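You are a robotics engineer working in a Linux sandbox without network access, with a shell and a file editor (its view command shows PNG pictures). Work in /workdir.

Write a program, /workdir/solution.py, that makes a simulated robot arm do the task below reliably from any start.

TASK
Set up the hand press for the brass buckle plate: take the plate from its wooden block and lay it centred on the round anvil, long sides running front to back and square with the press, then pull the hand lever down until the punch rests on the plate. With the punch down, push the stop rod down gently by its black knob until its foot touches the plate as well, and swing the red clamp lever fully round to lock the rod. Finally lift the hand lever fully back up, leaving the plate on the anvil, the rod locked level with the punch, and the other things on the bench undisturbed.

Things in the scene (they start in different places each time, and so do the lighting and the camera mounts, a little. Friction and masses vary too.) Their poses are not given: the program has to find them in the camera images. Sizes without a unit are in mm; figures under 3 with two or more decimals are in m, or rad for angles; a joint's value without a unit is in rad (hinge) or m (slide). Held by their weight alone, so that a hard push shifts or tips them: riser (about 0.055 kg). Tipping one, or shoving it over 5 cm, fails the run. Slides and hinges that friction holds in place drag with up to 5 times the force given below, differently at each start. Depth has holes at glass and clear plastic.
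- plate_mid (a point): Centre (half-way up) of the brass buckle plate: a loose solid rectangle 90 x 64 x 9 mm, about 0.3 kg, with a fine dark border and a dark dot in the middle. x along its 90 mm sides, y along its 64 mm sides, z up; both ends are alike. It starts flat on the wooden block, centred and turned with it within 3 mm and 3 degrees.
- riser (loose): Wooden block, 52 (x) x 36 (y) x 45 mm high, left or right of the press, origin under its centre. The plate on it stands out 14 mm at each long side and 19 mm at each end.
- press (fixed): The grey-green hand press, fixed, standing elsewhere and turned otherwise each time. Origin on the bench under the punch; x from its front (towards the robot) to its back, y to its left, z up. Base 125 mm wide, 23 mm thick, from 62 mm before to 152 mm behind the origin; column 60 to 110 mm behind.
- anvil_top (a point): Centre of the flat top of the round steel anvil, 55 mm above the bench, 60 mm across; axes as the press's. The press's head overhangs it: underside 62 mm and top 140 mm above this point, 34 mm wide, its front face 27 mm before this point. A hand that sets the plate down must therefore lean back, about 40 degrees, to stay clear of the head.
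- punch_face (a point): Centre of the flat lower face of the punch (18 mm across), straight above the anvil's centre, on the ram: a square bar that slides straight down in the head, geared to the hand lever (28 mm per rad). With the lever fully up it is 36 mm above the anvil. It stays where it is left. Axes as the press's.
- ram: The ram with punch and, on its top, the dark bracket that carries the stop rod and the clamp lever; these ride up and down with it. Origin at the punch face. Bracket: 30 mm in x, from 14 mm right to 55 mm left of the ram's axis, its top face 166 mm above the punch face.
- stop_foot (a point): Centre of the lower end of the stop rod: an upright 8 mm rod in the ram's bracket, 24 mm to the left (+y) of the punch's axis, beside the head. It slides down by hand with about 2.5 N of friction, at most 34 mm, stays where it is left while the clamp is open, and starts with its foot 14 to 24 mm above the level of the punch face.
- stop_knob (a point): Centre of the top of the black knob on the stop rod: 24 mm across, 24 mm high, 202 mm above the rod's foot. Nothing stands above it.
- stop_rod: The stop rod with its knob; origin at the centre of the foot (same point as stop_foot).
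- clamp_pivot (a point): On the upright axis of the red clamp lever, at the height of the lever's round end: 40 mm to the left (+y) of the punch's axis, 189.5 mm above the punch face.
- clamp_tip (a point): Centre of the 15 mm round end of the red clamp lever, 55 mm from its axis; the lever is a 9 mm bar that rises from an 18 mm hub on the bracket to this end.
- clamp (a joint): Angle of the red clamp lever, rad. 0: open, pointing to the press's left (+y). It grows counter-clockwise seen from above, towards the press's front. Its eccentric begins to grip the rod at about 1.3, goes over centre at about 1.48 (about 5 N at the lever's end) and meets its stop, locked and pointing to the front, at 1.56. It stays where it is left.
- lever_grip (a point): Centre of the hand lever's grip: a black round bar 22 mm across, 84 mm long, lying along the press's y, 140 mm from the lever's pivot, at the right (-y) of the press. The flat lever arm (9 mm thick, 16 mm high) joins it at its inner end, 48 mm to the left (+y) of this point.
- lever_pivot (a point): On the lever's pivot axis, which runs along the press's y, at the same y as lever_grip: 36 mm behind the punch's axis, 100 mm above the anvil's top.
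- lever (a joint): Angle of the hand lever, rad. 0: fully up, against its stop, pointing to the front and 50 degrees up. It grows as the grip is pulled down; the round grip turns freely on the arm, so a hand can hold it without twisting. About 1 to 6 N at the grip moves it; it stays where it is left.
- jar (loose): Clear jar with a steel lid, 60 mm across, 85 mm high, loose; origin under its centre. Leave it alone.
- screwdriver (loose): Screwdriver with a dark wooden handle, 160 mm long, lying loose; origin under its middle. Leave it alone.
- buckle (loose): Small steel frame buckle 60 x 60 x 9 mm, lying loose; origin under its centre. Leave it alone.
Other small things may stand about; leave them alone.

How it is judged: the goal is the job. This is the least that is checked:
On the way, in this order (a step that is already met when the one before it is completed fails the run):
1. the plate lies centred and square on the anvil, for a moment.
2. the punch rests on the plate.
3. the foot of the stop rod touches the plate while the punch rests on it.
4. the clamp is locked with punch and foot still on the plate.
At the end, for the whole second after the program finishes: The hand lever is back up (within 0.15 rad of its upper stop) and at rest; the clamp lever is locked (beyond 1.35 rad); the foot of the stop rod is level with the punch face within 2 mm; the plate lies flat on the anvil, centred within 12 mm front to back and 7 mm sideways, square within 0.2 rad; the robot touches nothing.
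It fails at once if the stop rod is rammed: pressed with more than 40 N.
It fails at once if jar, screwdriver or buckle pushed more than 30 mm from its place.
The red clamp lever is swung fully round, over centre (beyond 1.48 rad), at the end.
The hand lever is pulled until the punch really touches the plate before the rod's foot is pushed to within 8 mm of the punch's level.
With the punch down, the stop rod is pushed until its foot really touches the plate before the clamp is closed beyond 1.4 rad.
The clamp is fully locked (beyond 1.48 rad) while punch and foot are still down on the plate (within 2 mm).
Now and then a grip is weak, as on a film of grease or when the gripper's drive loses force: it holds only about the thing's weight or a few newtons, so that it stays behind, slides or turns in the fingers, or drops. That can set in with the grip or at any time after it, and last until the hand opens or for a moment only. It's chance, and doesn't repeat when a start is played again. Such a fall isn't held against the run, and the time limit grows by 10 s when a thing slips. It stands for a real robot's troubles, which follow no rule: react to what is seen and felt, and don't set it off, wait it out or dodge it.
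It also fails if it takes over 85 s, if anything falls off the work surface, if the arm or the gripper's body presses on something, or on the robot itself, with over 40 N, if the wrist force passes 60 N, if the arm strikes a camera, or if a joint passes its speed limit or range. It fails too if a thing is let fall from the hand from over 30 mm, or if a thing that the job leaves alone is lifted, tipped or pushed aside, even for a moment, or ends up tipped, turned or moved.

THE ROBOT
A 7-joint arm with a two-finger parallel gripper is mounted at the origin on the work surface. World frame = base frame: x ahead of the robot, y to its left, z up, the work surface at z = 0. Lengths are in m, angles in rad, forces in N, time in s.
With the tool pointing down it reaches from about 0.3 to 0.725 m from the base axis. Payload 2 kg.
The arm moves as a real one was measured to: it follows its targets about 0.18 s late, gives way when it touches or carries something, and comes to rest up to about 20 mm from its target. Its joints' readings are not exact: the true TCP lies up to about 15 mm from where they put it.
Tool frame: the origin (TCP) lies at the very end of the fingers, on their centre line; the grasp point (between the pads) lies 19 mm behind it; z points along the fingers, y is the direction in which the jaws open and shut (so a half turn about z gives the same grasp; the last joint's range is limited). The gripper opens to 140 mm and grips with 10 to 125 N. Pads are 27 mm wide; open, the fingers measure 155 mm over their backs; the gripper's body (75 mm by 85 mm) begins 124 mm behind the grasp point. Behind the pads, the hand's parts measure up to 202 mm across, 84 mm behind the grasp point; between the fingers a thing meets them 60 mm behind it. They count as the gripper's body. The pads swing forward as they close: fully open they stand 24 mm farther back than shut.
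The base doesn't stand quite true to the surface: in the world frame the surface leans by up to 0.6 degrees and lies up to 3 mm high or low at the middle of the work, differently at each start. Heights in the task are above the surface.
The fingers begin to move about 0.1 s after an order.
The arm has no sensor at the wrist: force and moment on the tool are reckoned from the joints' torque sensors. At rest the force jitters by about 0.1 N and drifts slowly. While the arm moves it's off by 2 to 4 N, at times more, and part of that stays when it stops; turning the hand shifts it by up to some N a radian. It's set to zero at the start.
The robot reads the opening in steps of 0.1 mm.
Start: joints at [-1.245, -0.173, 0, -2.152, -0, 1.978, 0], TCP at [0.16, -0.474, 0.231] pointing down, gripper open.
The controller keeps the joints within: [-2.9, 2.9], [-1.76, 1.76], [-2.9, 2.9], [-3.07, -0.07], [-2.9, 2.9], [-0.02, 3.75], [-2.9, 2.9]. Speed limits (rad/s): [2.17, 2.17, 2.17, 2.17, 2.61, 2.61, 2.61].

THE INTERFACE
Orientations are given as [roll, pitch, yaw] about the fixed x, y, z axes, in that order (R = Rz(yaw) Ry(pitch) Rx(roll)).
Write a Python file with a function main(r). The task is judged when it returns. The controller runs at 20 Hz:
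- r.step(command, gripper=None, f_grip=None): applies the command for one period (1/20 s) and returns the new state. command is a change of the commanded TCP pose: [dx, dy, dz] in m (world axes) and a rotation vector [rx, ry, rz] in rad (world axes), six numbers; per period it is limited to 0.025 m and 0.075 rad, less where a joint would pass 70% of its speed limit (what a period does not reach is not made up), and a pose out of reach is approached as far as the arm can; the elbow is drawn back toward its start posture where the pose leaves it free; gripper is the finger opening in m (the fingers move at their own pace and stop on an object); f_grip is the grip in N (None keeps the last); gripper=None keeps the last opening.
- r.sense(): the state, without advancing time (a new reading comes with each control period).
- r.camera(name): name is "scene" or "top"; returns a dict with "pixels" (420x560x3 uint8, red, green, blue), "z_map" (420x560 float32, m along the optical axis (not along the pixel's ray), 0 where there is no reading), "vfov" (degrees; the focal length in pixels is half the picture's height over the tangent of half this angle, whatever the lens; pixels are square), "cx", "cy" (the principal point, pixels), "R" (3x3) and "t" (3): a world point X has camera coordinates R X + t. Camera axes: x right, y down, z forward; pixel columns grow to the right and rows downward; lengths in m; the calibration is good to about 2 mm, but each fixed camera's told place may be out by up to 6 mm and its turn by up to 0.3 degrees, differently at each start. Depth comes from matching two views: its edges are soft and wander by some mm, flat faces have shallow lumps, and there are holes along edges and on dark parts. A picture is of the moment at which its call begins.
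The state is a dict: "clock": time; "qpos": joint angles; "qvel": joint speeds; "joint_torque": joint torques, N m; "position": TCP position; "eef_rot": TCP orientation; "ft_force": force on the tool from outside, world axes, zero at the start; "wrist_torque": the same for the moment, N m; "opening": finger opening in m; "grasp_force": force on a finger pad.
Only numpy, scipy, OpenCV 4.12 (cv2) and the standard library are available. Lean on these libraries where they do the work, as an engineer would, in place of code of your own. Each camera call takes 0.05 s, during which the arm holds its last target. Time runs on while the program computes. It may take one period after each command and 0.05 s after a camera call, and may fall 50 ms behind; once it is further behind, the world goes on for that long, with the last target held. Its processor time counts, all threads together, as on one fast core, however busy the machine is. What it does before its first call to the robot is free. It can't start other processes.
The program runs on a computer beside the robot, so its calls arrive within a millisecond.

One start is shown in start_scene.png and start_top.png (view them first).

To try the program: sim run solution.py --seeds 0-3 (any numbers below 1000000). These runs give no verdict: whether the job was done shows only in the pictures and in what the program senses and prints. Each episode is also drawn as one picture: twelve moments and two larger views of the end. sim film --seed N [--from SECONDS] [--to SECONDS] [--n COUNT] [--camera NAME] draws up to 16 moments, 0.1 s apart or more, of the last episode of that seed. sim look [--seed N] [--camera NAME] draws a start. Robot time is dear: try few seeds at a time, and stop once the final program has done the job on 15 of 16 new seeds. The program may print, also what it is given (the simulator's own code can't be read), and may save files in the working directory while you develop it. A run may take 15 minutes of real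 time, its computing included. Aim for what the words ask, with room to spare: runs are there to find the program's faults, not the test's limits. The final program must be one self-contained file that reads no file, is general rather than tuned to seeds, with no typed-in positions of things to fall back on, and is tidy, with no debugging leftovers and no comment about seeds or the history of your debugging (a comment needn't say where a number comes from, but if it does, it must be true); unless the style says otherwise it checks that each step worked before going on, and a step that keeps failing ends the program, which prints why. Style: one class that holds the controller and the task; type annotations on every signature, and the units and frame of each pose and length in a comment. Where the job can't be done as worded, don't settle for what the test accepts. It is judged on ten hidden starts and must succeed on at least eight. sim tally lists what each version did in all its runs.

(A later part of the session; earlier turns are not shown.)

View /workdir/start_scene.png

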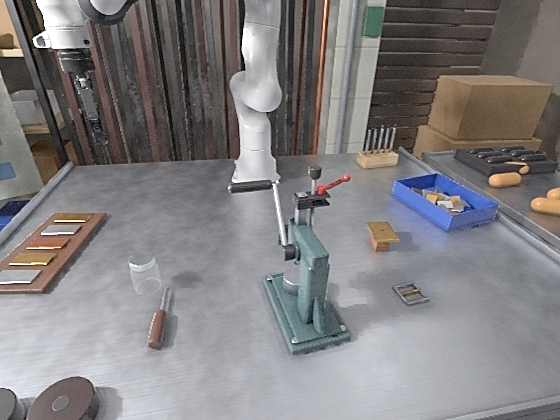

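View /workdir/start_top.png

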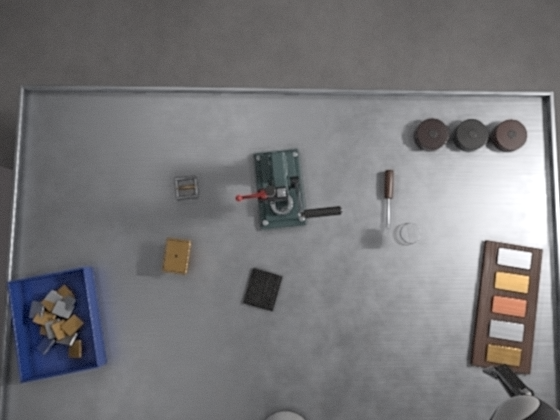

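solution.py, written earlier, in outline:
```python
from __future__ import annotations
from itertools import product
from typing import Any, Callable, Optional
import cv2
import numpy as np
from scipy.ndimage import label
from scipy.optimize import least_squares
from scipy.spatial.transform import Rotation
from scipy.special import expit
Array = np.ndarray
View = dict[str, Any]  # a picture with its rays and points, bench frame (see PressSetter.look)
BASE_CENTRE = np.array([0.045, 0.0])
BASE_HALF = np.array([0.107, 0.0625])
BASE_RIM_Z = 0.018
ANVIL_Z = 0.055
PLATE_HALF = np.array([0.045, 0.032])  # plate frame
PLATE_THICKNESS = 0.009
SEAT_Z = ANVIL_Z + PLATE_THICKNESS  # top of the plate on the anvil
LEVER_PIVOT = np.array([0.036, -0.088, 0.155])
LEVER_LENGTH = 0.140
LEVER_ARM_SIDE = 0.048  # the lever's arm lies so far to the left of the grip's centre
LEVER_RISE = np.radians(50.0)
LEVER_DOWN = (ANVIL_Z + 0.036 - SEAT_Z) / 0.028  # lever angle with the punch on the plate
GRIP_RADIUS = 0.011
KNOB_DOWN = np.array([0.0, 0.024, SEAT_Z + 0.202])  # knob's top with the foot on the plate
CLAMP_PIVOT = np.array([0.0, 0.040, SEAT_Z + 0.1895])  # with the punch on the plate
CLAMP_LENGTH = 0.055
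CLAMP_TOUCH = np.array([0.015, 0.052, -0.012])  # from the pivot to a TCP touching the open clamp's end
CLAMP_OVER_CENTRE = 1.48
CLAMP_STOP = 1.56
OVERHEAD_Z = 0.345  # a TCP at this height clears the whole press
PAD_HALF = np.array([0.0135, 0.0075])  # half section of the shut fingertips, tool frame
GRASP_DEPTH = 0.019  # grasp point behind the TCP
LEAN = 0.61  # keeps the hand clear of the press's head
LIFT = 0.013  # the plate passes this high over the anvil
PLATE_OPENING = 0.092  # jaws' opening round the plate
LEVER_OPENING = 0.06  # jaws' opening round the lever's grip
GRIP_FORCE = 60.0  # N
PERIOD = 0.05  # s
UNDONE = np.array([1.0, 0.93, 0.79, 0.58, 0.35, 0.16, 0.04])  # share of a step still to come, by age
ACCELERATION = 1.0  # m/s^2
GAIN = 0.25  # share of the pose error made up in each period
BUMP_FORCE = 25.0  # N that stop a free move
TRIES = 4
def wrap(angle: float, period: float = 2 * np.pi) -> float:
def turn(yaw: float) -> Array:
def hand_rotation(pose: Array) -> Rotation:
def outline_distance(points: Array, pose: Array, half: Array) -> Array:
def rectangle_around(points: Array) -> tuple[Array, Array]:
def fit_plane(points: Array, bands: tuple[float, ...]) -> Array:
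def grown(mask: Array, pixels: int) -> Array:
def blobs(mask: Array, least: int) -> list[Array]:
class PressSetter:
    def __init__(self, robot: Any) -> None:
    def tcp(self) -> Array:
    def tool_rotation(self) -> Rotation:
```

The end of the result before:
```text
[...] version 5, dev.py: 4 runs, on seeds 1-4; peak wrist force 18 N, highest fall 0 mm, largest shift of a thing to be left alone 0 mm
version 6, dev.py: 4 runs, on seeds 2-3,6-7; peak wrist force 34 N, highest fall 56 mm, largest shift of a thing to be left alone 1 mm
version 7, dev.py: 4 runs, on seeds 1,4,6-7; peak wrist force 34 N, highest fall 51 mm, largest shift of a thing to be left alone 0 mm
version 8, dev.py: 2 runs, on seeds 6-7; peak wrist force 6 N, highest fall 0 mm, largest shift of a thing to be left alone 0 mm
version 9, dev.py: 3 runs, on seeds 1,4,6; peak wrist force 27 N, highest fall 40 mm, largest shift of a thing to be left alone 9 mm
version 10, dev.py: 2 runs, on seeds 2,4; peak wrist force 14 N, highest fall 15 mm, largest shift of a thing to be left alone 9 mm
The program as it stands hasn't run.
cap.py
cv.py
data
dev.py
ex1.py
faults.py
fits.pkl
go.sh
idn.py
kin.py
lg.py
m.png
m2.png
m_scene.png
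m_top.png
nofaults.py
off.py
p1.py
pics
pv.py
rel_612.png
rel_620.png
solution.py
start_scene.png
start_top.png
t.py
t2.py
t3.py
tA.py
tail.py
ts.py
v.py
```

```bash
cd /workdir; awk '{ if (length>m) m=length } END {print m}' solution.py; sim run solution.py --seeds 100-103
```

```text
117
seed 100: ran (58.9 s)
  peaks (forces smoothed over 0.04 s; joint_speed as a share of its limit): {'wrist_N': 13.92, 'joint_speed': 0.64}
  printed:
    Plate on the anvil, off by 1.8 mm, 2.3 mm and 0.06 rad.
    Hand lever stopped at 0.96 rad.
    Stop rod stopped -0.1 mm from its expected height.
    Clamp locked at 1.56 rad.
    Hand lever stopped at 0.00 rad.
    The press is set up.
seed 101: ran (55.77 s, 0.12 s of it while the program computed)
  peaks (forces smoothed over 0.04 s; joint_speed as a share of its limit): {'wrist_N': 14.58, 'joint_speed': 0.61}
  printed:
    Plate on the anvil, off by -2.2 mm, -1.9 mm and -0.04 rad.
    Hand lever stopped at 0.97 rad.
    Stop rod stopped 1.8 mm from its expected height.
    Clamp locked at 1.58 rad.
    Hand lever stopped at -0.01 rad.
    The press is set up.
seed 102: ran (54.67 s, 0.12 s of it while the program computed)
  peaks (forces smoothed over 0.04 s; joint_speed as a share of its limit): {'wrist_N': 14.81, 'joint_speed': 0.58}
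  printed:
    Plate on the anvil, off by -4.7 mm, -1.4 mm and -0.04 rad.
    Hand lever stopped at 0.97 rad.
    Stop rod stopped -1.5 mm from its expected height.
    Clamp locked at 1.57 rad.
    Hand lever stopped at -0.00 rad.
    The press is set up.
seed 103: ran (55.05 s, 0.05 s of it while the program computed)
  peaks (forces smoothed over 0.04 s; joint_speed as a share of its limit): {'wrist_N': 14.09, 'joint_speed': 0.61}
  printed:
    Plate on the anvil, off by 1.8 mm, 1.3 mm and -0.02 rad.
    Hand lever stopped at 0.96 rad.
    Stop rod stopped 2.0 mm from its expected height.
    Clamp locked at 1.59 rad.
    Hand lever stopped at -0.01 rad.
    The press is set up.
seed 100 drawn, picture: /workdir/pics/film_36_100.png
seed 101 drawn, picture: /workdir/pics/film_36_101.png
seed 102 drawn, picture: /workdir/pics/film_36_102.png
seed 103 drawn, picture: /workdir/pics/film_36_103.png
4 run
```

View /workdir/pics/film_36_100.png

View /workdir/pics/film_36_102.png

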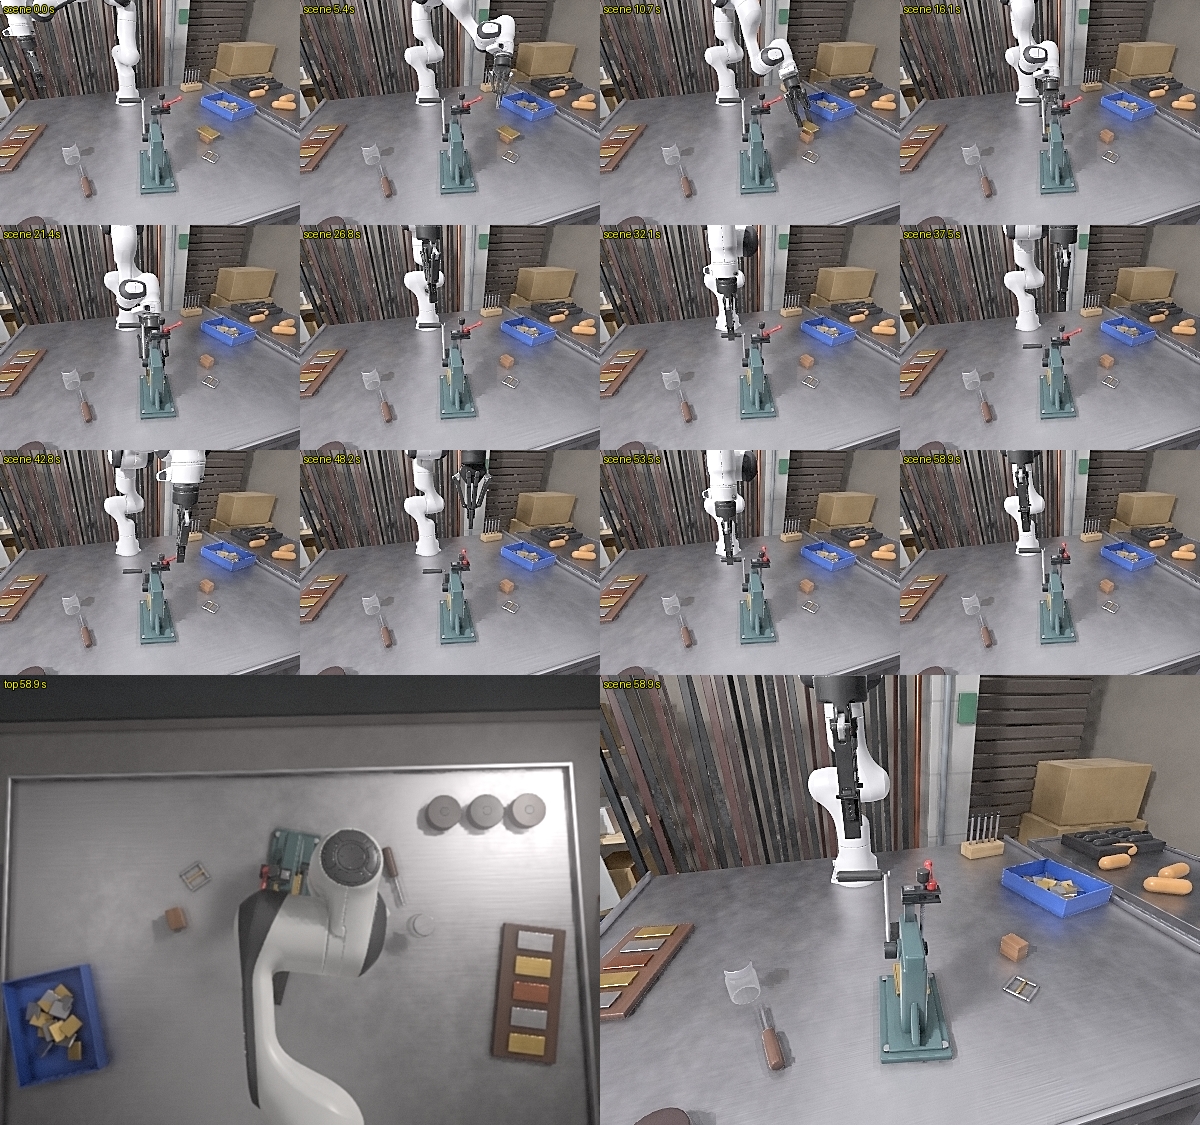

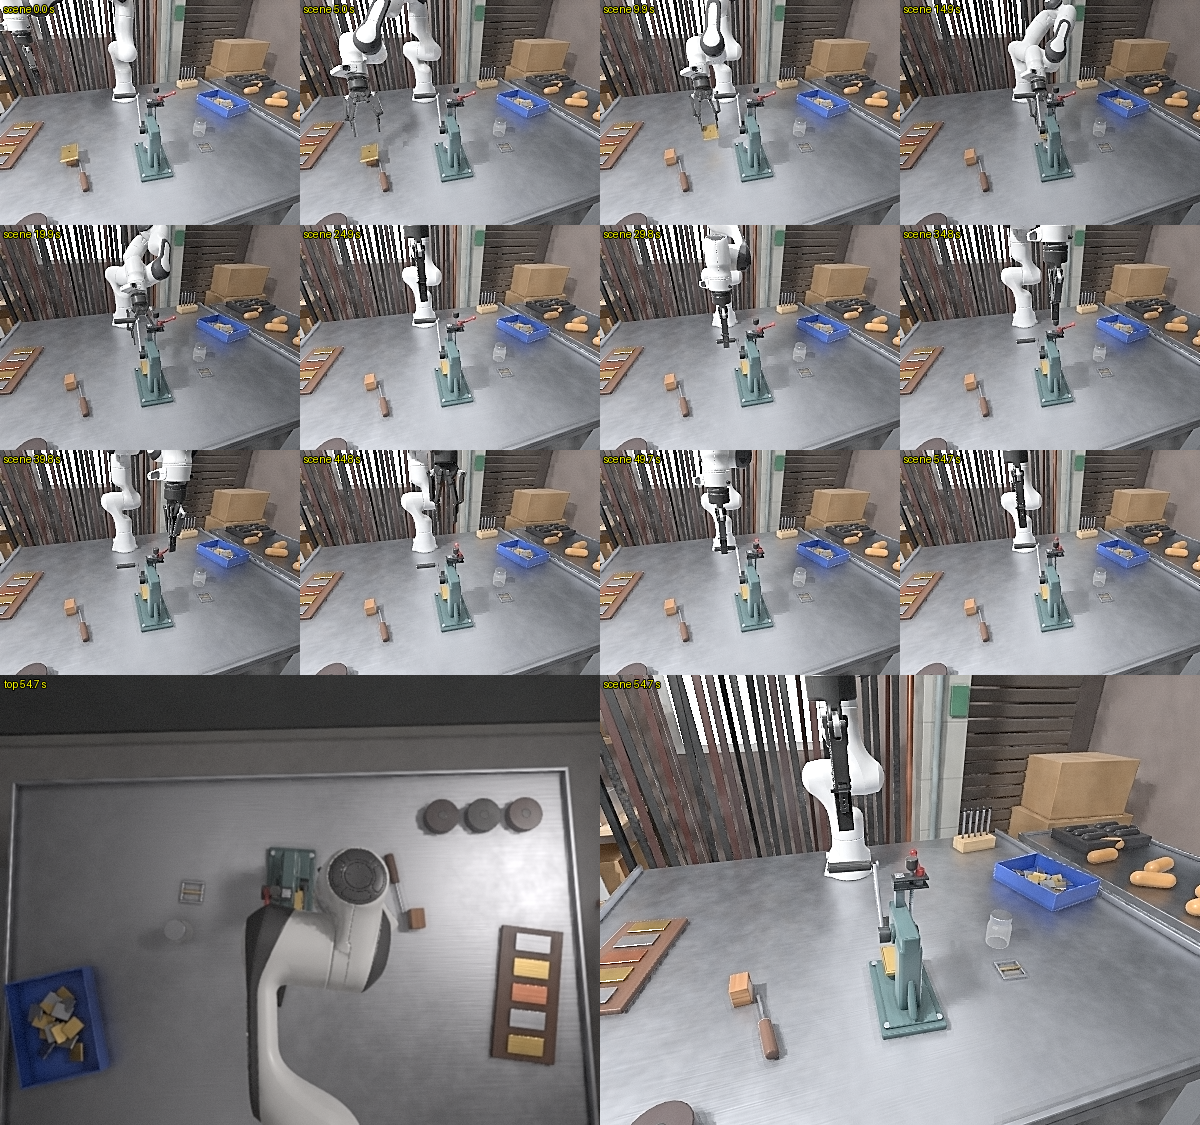

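```bash
cd /workdir; sim run solution.py --seeds 104-107
```

```bash
cd /workdir; cat cv.py; cat off.py; ls -lt data | head -12
```

```text
seed 104: ran (58.55 s)
  peaks (forces smoothed over 0.04 s; joint_speed as a share of its limit): {'wrist_N': 14.3, 'joint_speed': 0.64}
  printed:
    Plate on the anvil, off by -0.3 mm, 0.2 mm and 0.04 rad.
    Hand lever stopped at 0.96 rad.
    Stop rod stopped 1.1 mm from its expected height.
    Clamp locked at 1.56 rad.
    Hand lever stopped at -0.00 rad.
    The press is set up.
seed 105: ran (53.95 s)
  peaks (forces smoothed over 0.04 s; joint_speed as a share of its limit): {'wrist_N': 13.91, 'joint_speed': 0.59}
  printed:
    Plate on the anvil, off by 1.2 mm, 0.8 mm and 0.01 rad.
    Hand lever stopped at 0.96 rad.
    Stop rod stopped 0.6 mm from its expected height.
    Clamp locked at 1.58 rad.
    Hand lever stopped at -0.01 rad.
    The press is set up.
seed 106: ran (57.3 s)
  peaks (forces smoothed over 0.04 s; joint_speed as a share of its limit): {'wrist_N': 13.7, 'joint_speed': 0.62}
  printed:
    Plate on the anvil, off by -4.2 mm, 0.5 mm and -0.05 rad.
    Hand lever stopped at 0.95 rad.
    Stop rod stopped 0.1 mm from its expected height.
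    Clamp locked at 1.56 rad.
    Hand lever stopped at -0.01 rad.
    The press is set up.
seed 107: ran (54.1 s)
  peaks (forces smoothed over 0.04 s; joint_speed as a share of its limit): {'wrist_N': 13.63, 'joint_speed': 0.59}
  printed:
    Plate on the anvil, off by 1.4 mm, -0.4 mm and 0.00 rad.
    Hand lever stopped at 0.97 rad.
    Stop rod stopped -3.2 mm from its expected height.
    Clamp locked at 1.54 rad.
    Hand lever stopped at 0.00 rad.
    The press is set up.
seed 104 drawn, picture: /workdir/pics/film_40_104.png
seed 105 drawn, picture: /workdir/pics/film_40_105.png
seed 106 drawn, picture: /workdir/pics/film_40_106.png
seed 107 drawn, picture: /workdir/pics/film_40_107.png
4 run
```

```text
import pickle,sys,numpy as np,cv2
from solution import *
rows=[]
for key in sys.argv[1:]:
    log,pics,ev,press=pickle.load(open(f'data/r_{key}.pkl','rb'))
    class F:
        i=0
        def sense(s):return log[0]
        def camera(s,n): s.i+=1;c=pics[s.i-1][2];return dict(c,z_map=c['z_map']/2e4)
    f=F();P=PressSetter(f);P.find_press();row=[]
    for name,a,n0,snap,out in [e for e in ev if e[0]=='find_clamp'][:2]:
        cam=P.cameras['scene'];px=np.mean([pics[n0+k][2]['pixels'] for k in(0,1)],0)
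        u=P.project(cam,P.from_press(CLAMP_PIVOT+[0,.01,0]));M=np.c_[6*np.eye(2),200-6*u]
        im=cv2.warpAffine(np.clip(px[:,:,::-1]*1.3,0,255).astype(np.uint8),M,(400,400),flags=cv2.INTER_CUBIC)
        pr=lambda p:tuple(np.int32(np.rint((P.project(cam,P.from_press(p))-u)*6+200)).tolist())
        for a_,c in((out,(255,0,0)),(1.56,(0,255,0))): cv2.circle(im,pr(CLAMP_PIVOT+turn(a_)@[0,.055,0]),26,c,1)
        cv2.polylines(im,[np.array([pr([x,y,.23]) for x,y in((.015,.055),(.015,-.014),(-.015,-.014),(-.015,.055))])],True,(0,255,255),1)
        for c,r in(([0,.04,.24],.009),(KNOB_DOWN,.012)): cv2.polylines(im,[np.array([pr(np.array(c)+turn(t)@[r,0,0]) for t in np.arange(0,6.3,.3)])],True,(0,255,255),1)
        row.append(im)
    rows.append(np.vstack(row))
cv2.imwrite('m.png',np.hstack(rows))
import pickle,numpy as np,time,cv2
from solution import *
np.set_printoptions(suppress=True,precision=4,linewidth=200)
class Fake:
    def __init__(s,d): s.d=d;s.i=0
    def sense(s): return s.d['s']
    def step(s,*a,**k): return s.d['s']
    def camera(s,n): s.i+=1;return s.d[n][s.i%3]
if __name__=='__main__':
  for i in range(8):
    d=pickle.load(open(f'data/s{i}.pkl','rb'));t=time.process_time();P=PressSetter(Fake(d));P.find_press();t1=time.process_time()
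    c=d['scene'][0]
    print(P.press,P.cameras['scene']['eye']+c['R'].T@c['t'],P.find_new_plate(),round(P.find_lever(),3),round(P.find_lever(),3),t1-t,time.process_time()-t1)
    if i==0:
        _,pics=pickle.load(open('data/ex1.pkl','rb'))
        for k in 'b':
            P.robot=Fake(pics[k]);P.tcp_offset*=0;P.find_fingertips();print(P.tcp_offset,P.tcp())
total 302648
-rw-r--r-- 1 agent agent 56285623 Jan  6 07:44 r_635_6.pkl
-rw-r--r-- 1 agent agent 52603221 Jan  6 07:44 r_605_-25.pkl
-rw-r--r-- 1 agent agent 31022413 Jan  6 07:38 r_612_-19.pkl
-rw-r--r-- 1 agent agent 27358296 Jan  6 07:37 r_607_63.pkl
-rw-r--r-- 1 agent agent 23793035 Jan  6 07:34 r_620_48.pkl
-rw-r--r-- 1 agent agent 39771079 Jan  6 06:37 ex1.pkl
-rw-r--r-- 1 agent agent  9881041 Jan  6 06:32 s6.pkl
-rw-r--r-- 1 agent agent  9881041 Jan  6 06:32 s4.pkl
-rw-r--r-- 1 agent agent  9881041 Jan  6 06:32 s5.pkl
-rw-r--r-- 1 agent agent  9881041 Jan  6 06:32 s7.pkl
-rw-r--r-- 1 agent agent  9881041 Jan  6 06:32 s3.pkl
```

```bash
cd /workdir; cat > kv.py <<'E'
import pickle,sys,numpy as np,cv2
from solution import *
rows=[]
for key in sys.argv[1:]:
    log,pics,ev,press=pickle.load(open(f'data/r_{key}.pkl','rb'))
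    class F:
        i=0
        def sense(s):return log[0]
        def camera(s,n): s.i+=1;c=pics[s.i-1][2];return dict(c,z_map=c['z_map']/2e4)
    f=F();P=PressSetter(f);P.find_press()
    L=[e for e in ev if e[0]=='find_lever'];print(key,len(pics),[(e[2],e[4]) for e in L])
    name,a,n0,snap,out=L[-1]
    if pics[n0+1][2] is None: continue
    cam=P.cameras['scene'];px=np.mean([pics[n0+k][2]['pixels'] for k in(0,1)],0)
    up=np.array([0,0,.027-.028*out])
    u=P.project(cam,P.from_press(KNOB_DOWN+up-[0,0,.015]));M=np.c_[7*np.eye(2),220-7*u]
    im=cv2.warpAffine(np.clip(px[:,:,::-1]*1.6,0,255).astype(np.uint8),M,(440,440),flags=cv2.INTER_CUBIC)
    pr=lambda p:tuple(np.int32(np.rint((P.project(cam,P.from_press(np.array(p)+up))-u)*7+220)).tolist())
    cv2.polylines(im,[np.array([pr([x,y,.23]) for x,y in((.015,.055),(.015,-.014),(-.015,-.014),(-.015,.055))])],True,(0,255,255),1)
    for c,r in((KNOB_DOWN-[0,0,.024],.012),(KNOB_DOWN,.012)): cv2.polylines(im,[np.array([pr(np.array(c)+turn(t)@[r,0,0]) for t in np.arange(0,6.3,.3)])],True,(0,255,255),1)
    cv2.circle(im,pr(CLAMP_PIVOT+turn(1.56)@[0,.055,0]),28,(0,255,0),1)
    rows.append(im)
cv2.imwrite('m.png',np.hstack(rows))
E
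python3 kv.py 635_6 605_-25 612_-19 607_63 620_48
```

View /workdir/m.png

```text
635_6 47 [(32, -0.0090400885483512), (34, 0.966631383561453), (43, 0.9590044604572109), (45, -0.00923839891455458)]
605_-25 44 [(29, -0.0045851611097146305), (31, 0.9644650791148288), (40, 0.9661693337919877), (42, -0.004603724232660311)]
612_-19 26 []
Traceback (most recent call last):
  File "/workdir/kv.py", line 12, in <module>
    name,a,n0,snap,out=L[-1]
                       ~^^^^
IndexError: list index out of range
```

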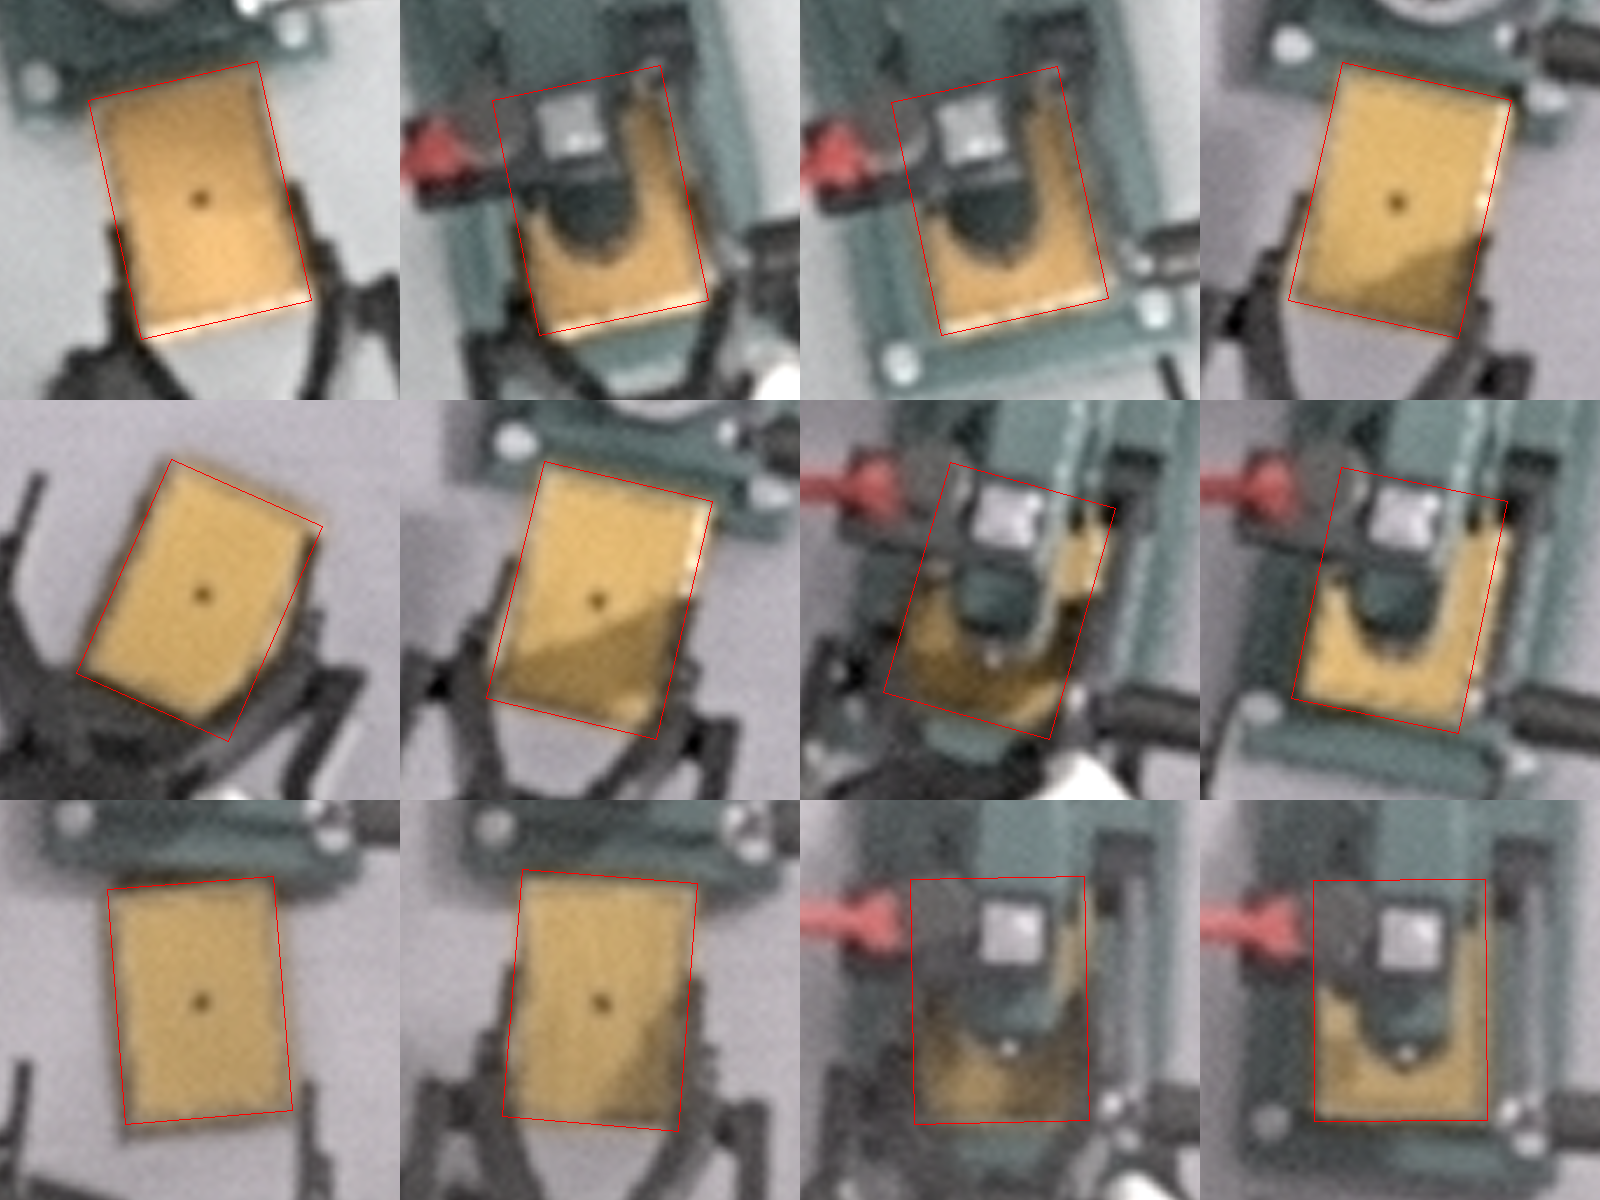

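```bash
cd /workdir; python3 kv.py 635_6 605_-25 && cp m.png knob.png
```

View /workdir/knob.png

```text
635_6 47 [(32, -0.0090400885483512), (34, 0.966631383561453), (43, 0.9590044604572109), (45, -0.00923839891455458)]
605_-25 44 [(29, -0.0045851611097146305), (31, 0.9644650791148288), (40, 0.9661693337919877), (42, -0.004603724232660311)]
```

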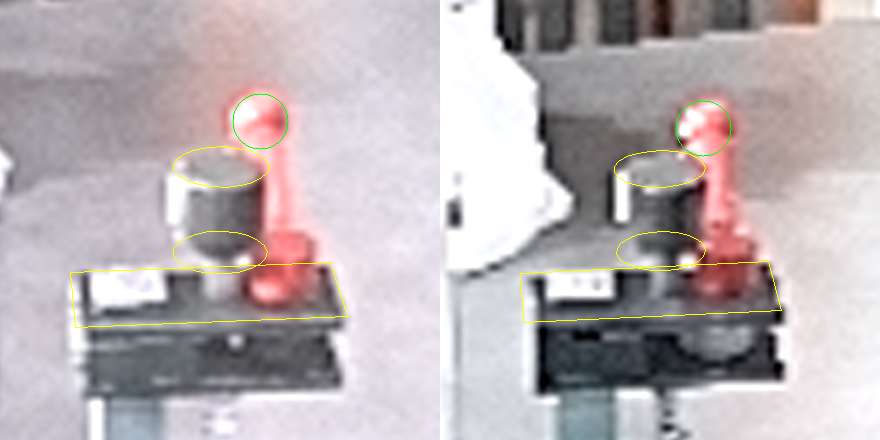

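```bash
cd /workdir; sim run solution.py --seeds 108-111
```

```text
seed 108: ran (55.03 s, 0.23 s of it while the program computed)
  peaks (forces smoothed over 0.04 s; joint_speed as a share of its limit): {'wrist_N': 13.77, 'joint_speed': 0.58}
  printed:
    Plate on the anvil, off by 2.5 mm, -0.2 mm and -0.01 rad.
    Hand lever stopped at 0.96 rad.
    Stop rod stopped 1.7 mm from its expected height.
    Clamp locked at 1.57 rad.
    Hand lever stopped at -0.01 rad.
    The press is set up.
seed 109: ran (58.7 s)
  peaks (forces smoothed over 0.04 s; joint_speed as a share of its limit): {'wrist_N': 13.87, 'joint_speed': 0.63}
  printed:
    Plate on the anvil, off by -0.7 mm, 0.4 mm and -0.04 rad.
    Hand lever stopped at 0.97 rad.
    Stop rod stopped 0.1 mm from its expected height.
    Clamp locked at 1.60 rad.
    Hand lever stopped at -0.01 rad.
    The press is set up.
seed 110: ran (57.75 s)
  peaks (forces smoothed over 0.04 s; joint_speed as a share of its limit): {'wrist_N': 15.09, 'joint_speed': 0.63}
  printed:
    Plate on the anvil, off by 0.5 mm, -1.2 mm and -0.01 rad.
    Hand lever stopped at 0.97 rad.
    Stop rod stopped -2.6 mm from its expected height.
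    Clamp locked at 1.54 rad.
    Hand lever stopped at 0.00 rad.
    The press is set up.
seed 111: ran (56.4 s)
  peaks (forces smoothed over 0.04 s; joint_speed as a share of its limit): {'wrist_N': 14.05, 'joint_speed': 0.64}
  printed:
    Plate on the anvil, off by 0.5 mm, 2.0 mm and 0.02 rad.
    Hand lever stopped at 0.96 rad.
    Stop rod stopped 2.8 mm from its expected height.
    Clamp locked at 1.57 rad.
    Hand lever stopped at -0.01 rad.
    The press is set up.
seed 108 drawn, picture: /workdir/pics/film_44_108.png
seed 109 drawn, picture: /workdir/pics/film_44_109.png
seed 110 drawn, picture: /workdir/pics/film_44_110.png
seed 111 drawn, picture: /workdir/pics/film_44_111.png
4 run
```

```bash
cd /workdir; sim run solution.py --seeds 112-115; sim tally | tail -3
```

```text
seed 112: ran (57.35 s)
  peaks (forces smoothed over 0.04 s; joint_speed as a share of its limit): {'wrist_N': 14.76, 'joint_speed': 0.62}
  printed:
    Plate on the anvil, off by -3.5 mm, -0.1 mm and 0.02 rad.
    Hand lever stopped at 0.97 rad.
    Stop rod stopped -0.1 mm from its expected height.
    Clamp locked at 1.60 rad.
    Hand lever stopped at -0.01 rad.
    The press is set up.
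seed 113: ran (53.9 s)
  peaks (forces smoothed over 0.04 s; joint_speed as a share of its limit): {'wrist_N': 12.71, 'joint_speed': 0.65}
  printed:
    Plate on the anvil, off by 1.7 mm, -2.0 mm and -0.02 rad.
    Hand lever stopped at 0.96 rad.
    Stop rod stopped 1.8 mm from its expected height.
    Clamp locked at 1.56 rad.
    Hand lever stopped at -0.01 rad.
    The press is set up.
seed 114: ran (56.15 s)
  peaks (forces smoothed over 0.04 s; joint_speed as a share of its limit): {'wrist_N': 13.68, 'joint_speed': 0.62}
  printed:
    Plate on the anvil, off by 2.3 mm, 0.6 mm and -0.00 rad.
    Hand lever stopped at 0.96 rad.
    Stop rod stopped -3.0 mm from its expected height.
    Clamp locked at 1.57 rad.
    Hand lever stopped at -0.01 rad.
    The press is set up.
seed 115: ran (56.05 s)
  peaks (forces smoothed over 0.04 s; joint_speed as a share of its limit): {'wrist_N': 15.41, 'joint_speed': 0.67}
  printed:
    Plate on the anvil, off by -2.1 mm, -3.5 mm and -0.03 rad.
    Hand lever stopped at 0.96 rad.
    Stop rod stopped -0.3 mm from its expected height.
    Clamp locked at 1.63 rad.
    Hand lever stopped at -0.02 rad.
    The press is set up.
seed 112 drawn, picture: /workdir/pics/film_48_112.png
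seed 113 drawn, picture: /workdir/pics/film_48_113.png
seed 114 drawn, picture: /workdir/pics/film_48_114.png
seed 115 drawn, picture: /workdir/pics/film_48_115.png
4 run
version 9, dev.py: 3 runs, on seeds 1,4,6; peak wrist force 27 N, highest fall 40 mm, largest shift of a thing to be left alone 9 mm
version 10, dev.py: 2 runs, on seeds 2,4; peak wrist force 14 N, highest fall 15 mm, largest shift of a thing to be left alone 9 mm
version 11, solution.py as it stands: 16 runs, on seeds 100-115; peak wrist force 15 N, highest fall 0 mm, largest shift of a thing to be left alone 0 mm
```

```bash
cd /workdir; python3 - <<'E'
import cv2,glob,numpy as np
T=[]
for s in range(100,116):
    im=cv2.imread(glob.glob(f'pics/film_*_{s}.png')[0])
    c=cv2.resize(im[790:1090,760:1060],(400,400),interpolation=cv2.INTER_CUBIC);cv2.putText(c,str(s),(5,25),0,.8,(0,255,255),2);T.append(c)
cv2.imwrite('ends.png',np.vstack([np.hstack(T[i:i+4]) for i in range(0,16,4)]))
E
ls -t pics | grep -E '_(1|2|4|6).png' | head; cat faults.py
```

View /workdir/ends.png

```text
film_32_4.png
film_32_2.png
film_30_6.png
film_30_4.png
film_30_1.png
film_27_6.png
film_25_6.png
film_25_4.png
film_25_1.png
part_0_6.png
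FAULTS=[((635,6),(lambda P,p:P.least_opening>.04 and abs(p[1])<.02 and p[0]>-.06,.075,6)),
((605,-25),(lambda P,p:P.least_opening>.04 and p[1]>-.2,.0639,9)),]
```

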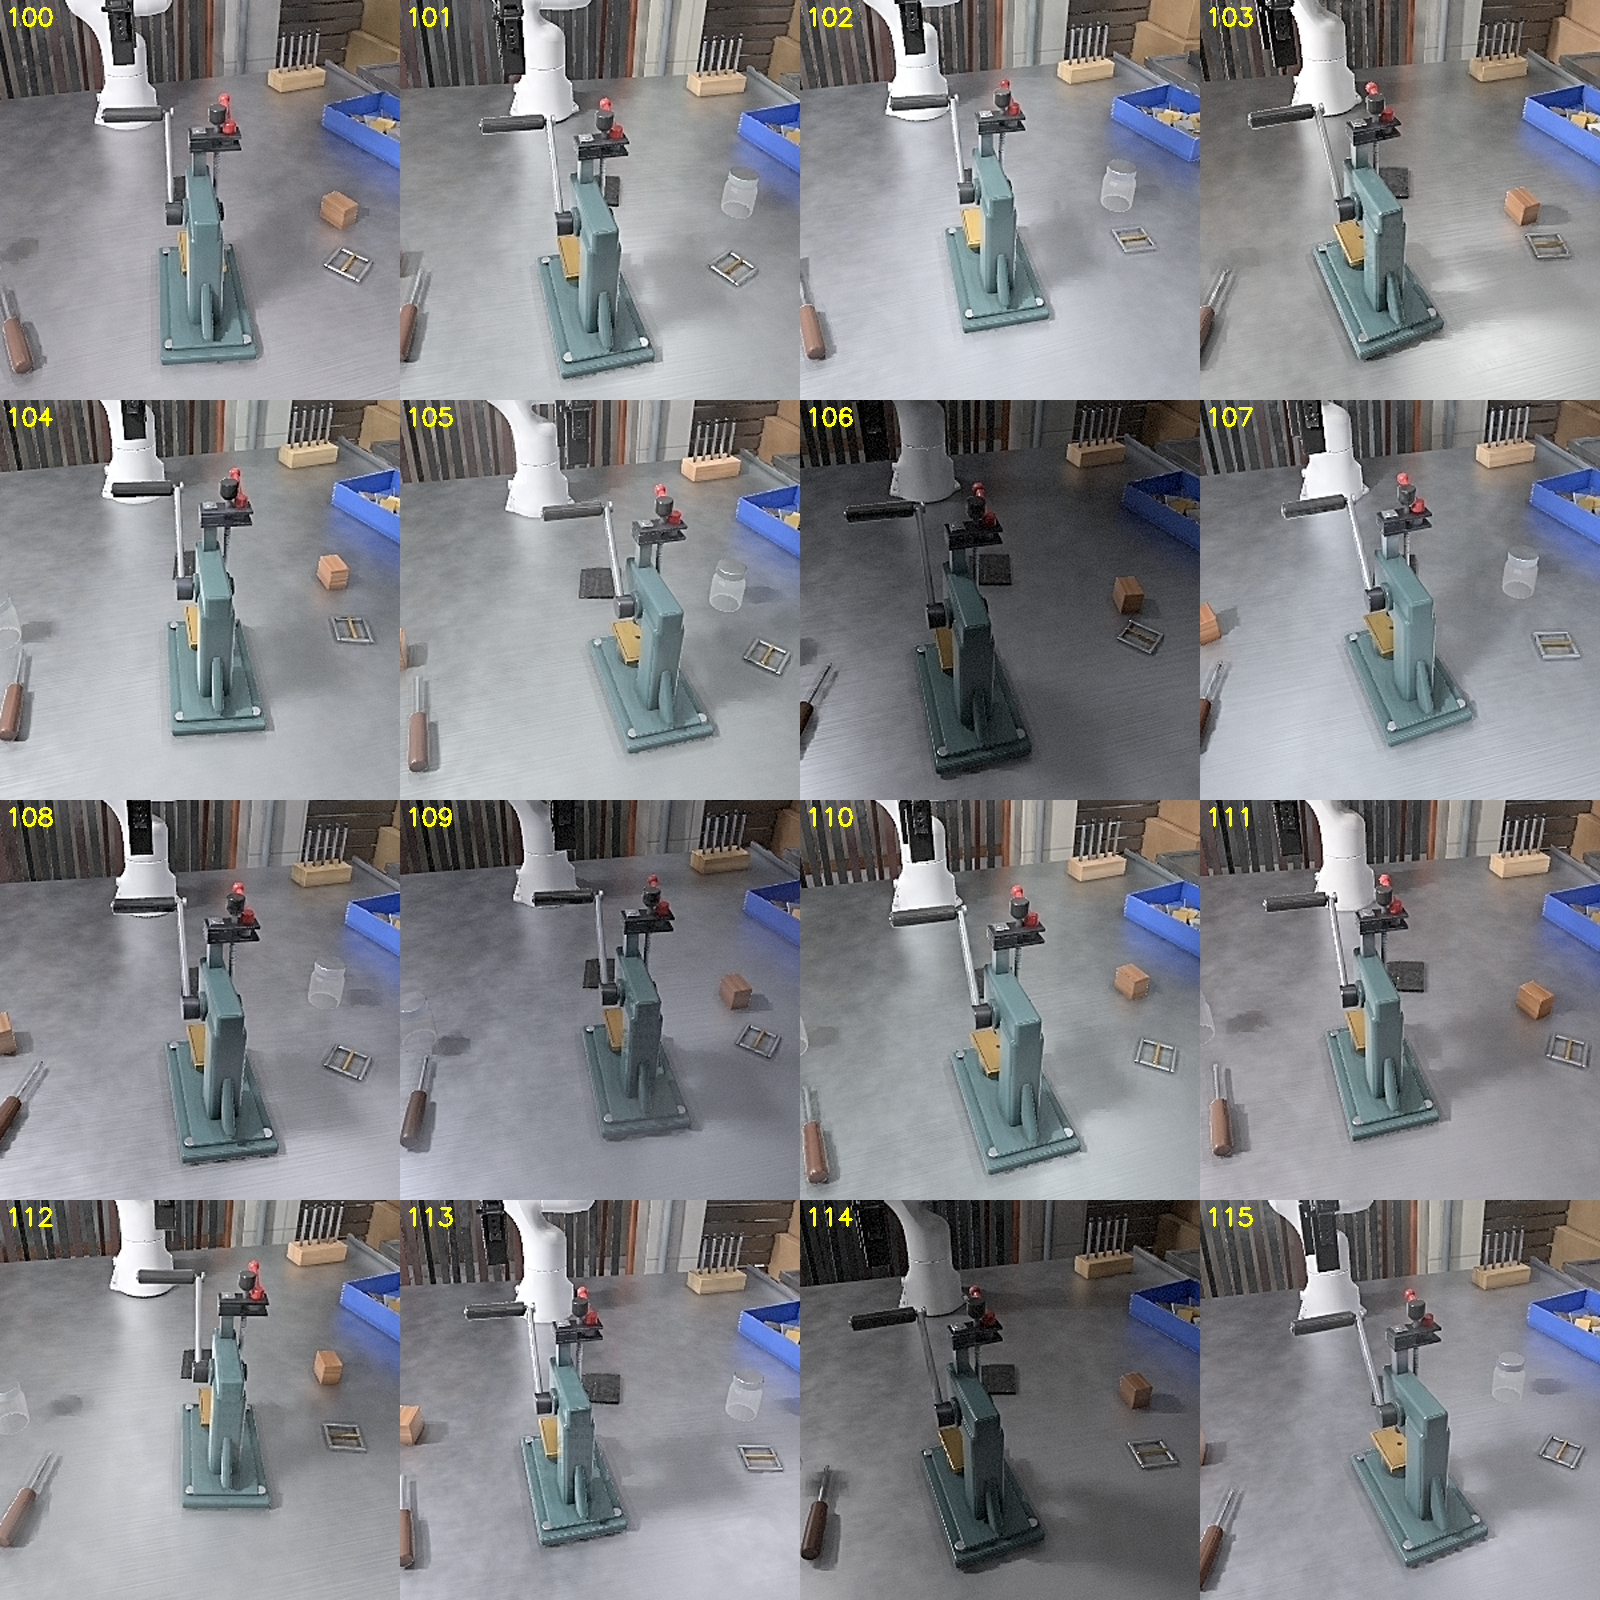

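```bash
cd /workdir; python3 - <<'E'
import pickle,numpy as np,cv2
rows=[]
for key in ('635_6','605_-25'):
    log,pics,ev,press=pickle.load(open(f'data/r_{key}.pkl','rb'))
    sc=[(t,c['pixels']) for n,t,c in pics if n=='scene' and c is not None]
    a,b=sc[0][1],sc[-1][1]
    d=np.clip(np.abs(a.astype(int)-b)*4,0,255).astype(np.uint8)
    rows.append(np.hstack([a,b,d])[:,:,::-1])
    print(key,[(e[0],round(e[3]['t'],1)) for e in ev])
cv2.imwrite('diff.png',np.vstack(rows))
E
```

View /workdir/diff.png

```text
635_6 [('find_press', 0), ('find_new_plate', 0), ('find_fingertips', 4.7), ('find_plate', 13.3), ('seat_plate', 13.6), ('find_plate', 18.6), ('find_plate', 27.1), ('find_plate', 29.4), ('find_plate', 34.1), ('find_fingertips', 38.9), ('find_lever', 39.0), ('find_lever', 45.9), ('find_fingertips', 47.9), ('find_clamp', 51.9), ('find_clamp', 59.0), ('find_lever', 59.0), ('find_lever', 67.9)]
605_-25 [('find_press', 0), ('find_new_plate', 0), ('find_fingertips', 4.4), ('find_plate', 10.9), ('find_plate', 19.8), ('find_plate', 21.9), ('find_plate', 24.9), ('find_fingertips', 29.6), ('find_lever', 29.8), ('find_lever', 36.4), ('find_fingertips', 38.1), ('find_clamp', 41.7), ('find_clamp', 48.5), ('find_lever', 48.5), ('find_lever', 57.5)]
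```

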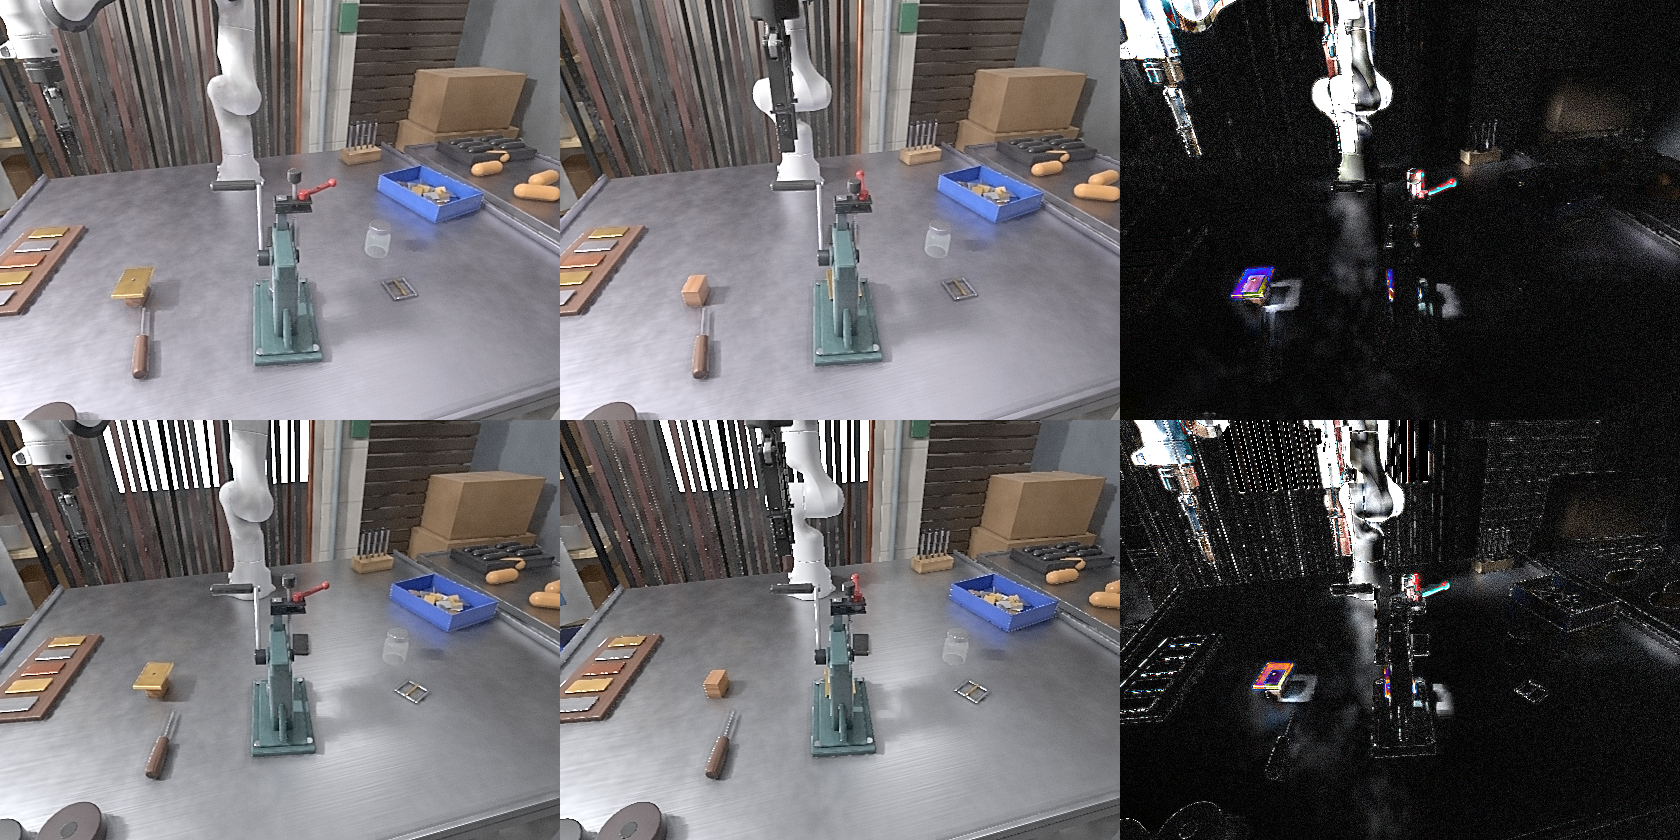

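```bash
cd /workdir; python3 - <<'E'
import pickle,numpy as np,cv2
rows=[]
for key in ('635_6','605_-25'):
    log,pics,ev,press=pickle.load(open(f'data/r_{key}.pkl','rb'))
    tp=[(t,c['pixels']) for n,t,c in pics if n=='top' and c is not None]
    seen={}
    for t,p in tp: seen[round(t,1)]=p
    L=list(seen.items());L=(L+[L[-1]]*6)[:6]
    R=[]
    for t,p in L:
        c=cv2.resize(p[150:350,215:365,::-1],(300,400),interpolation=cv2.INTER_CUBIC);cv2.putText(c,str(t),(5,25),0,.8,(0,255,255),2);R.append(c)
    rows.append(np.hstack(R))
cv2.imwrite('diff.png',np.vstack(rows))
E
```

View /workdir/diff.png

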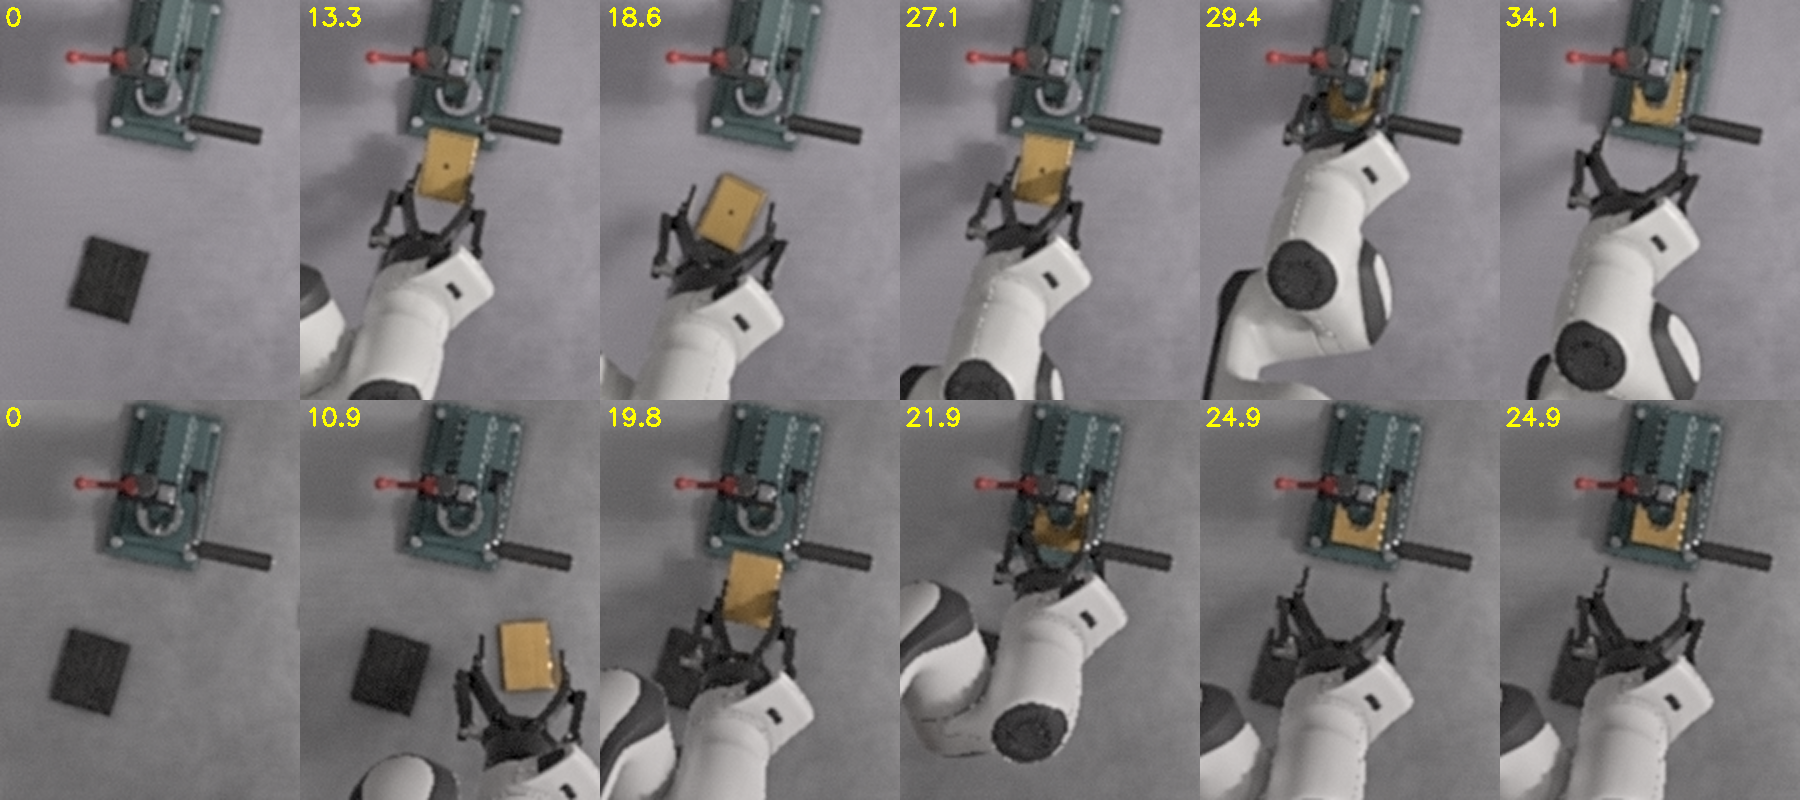

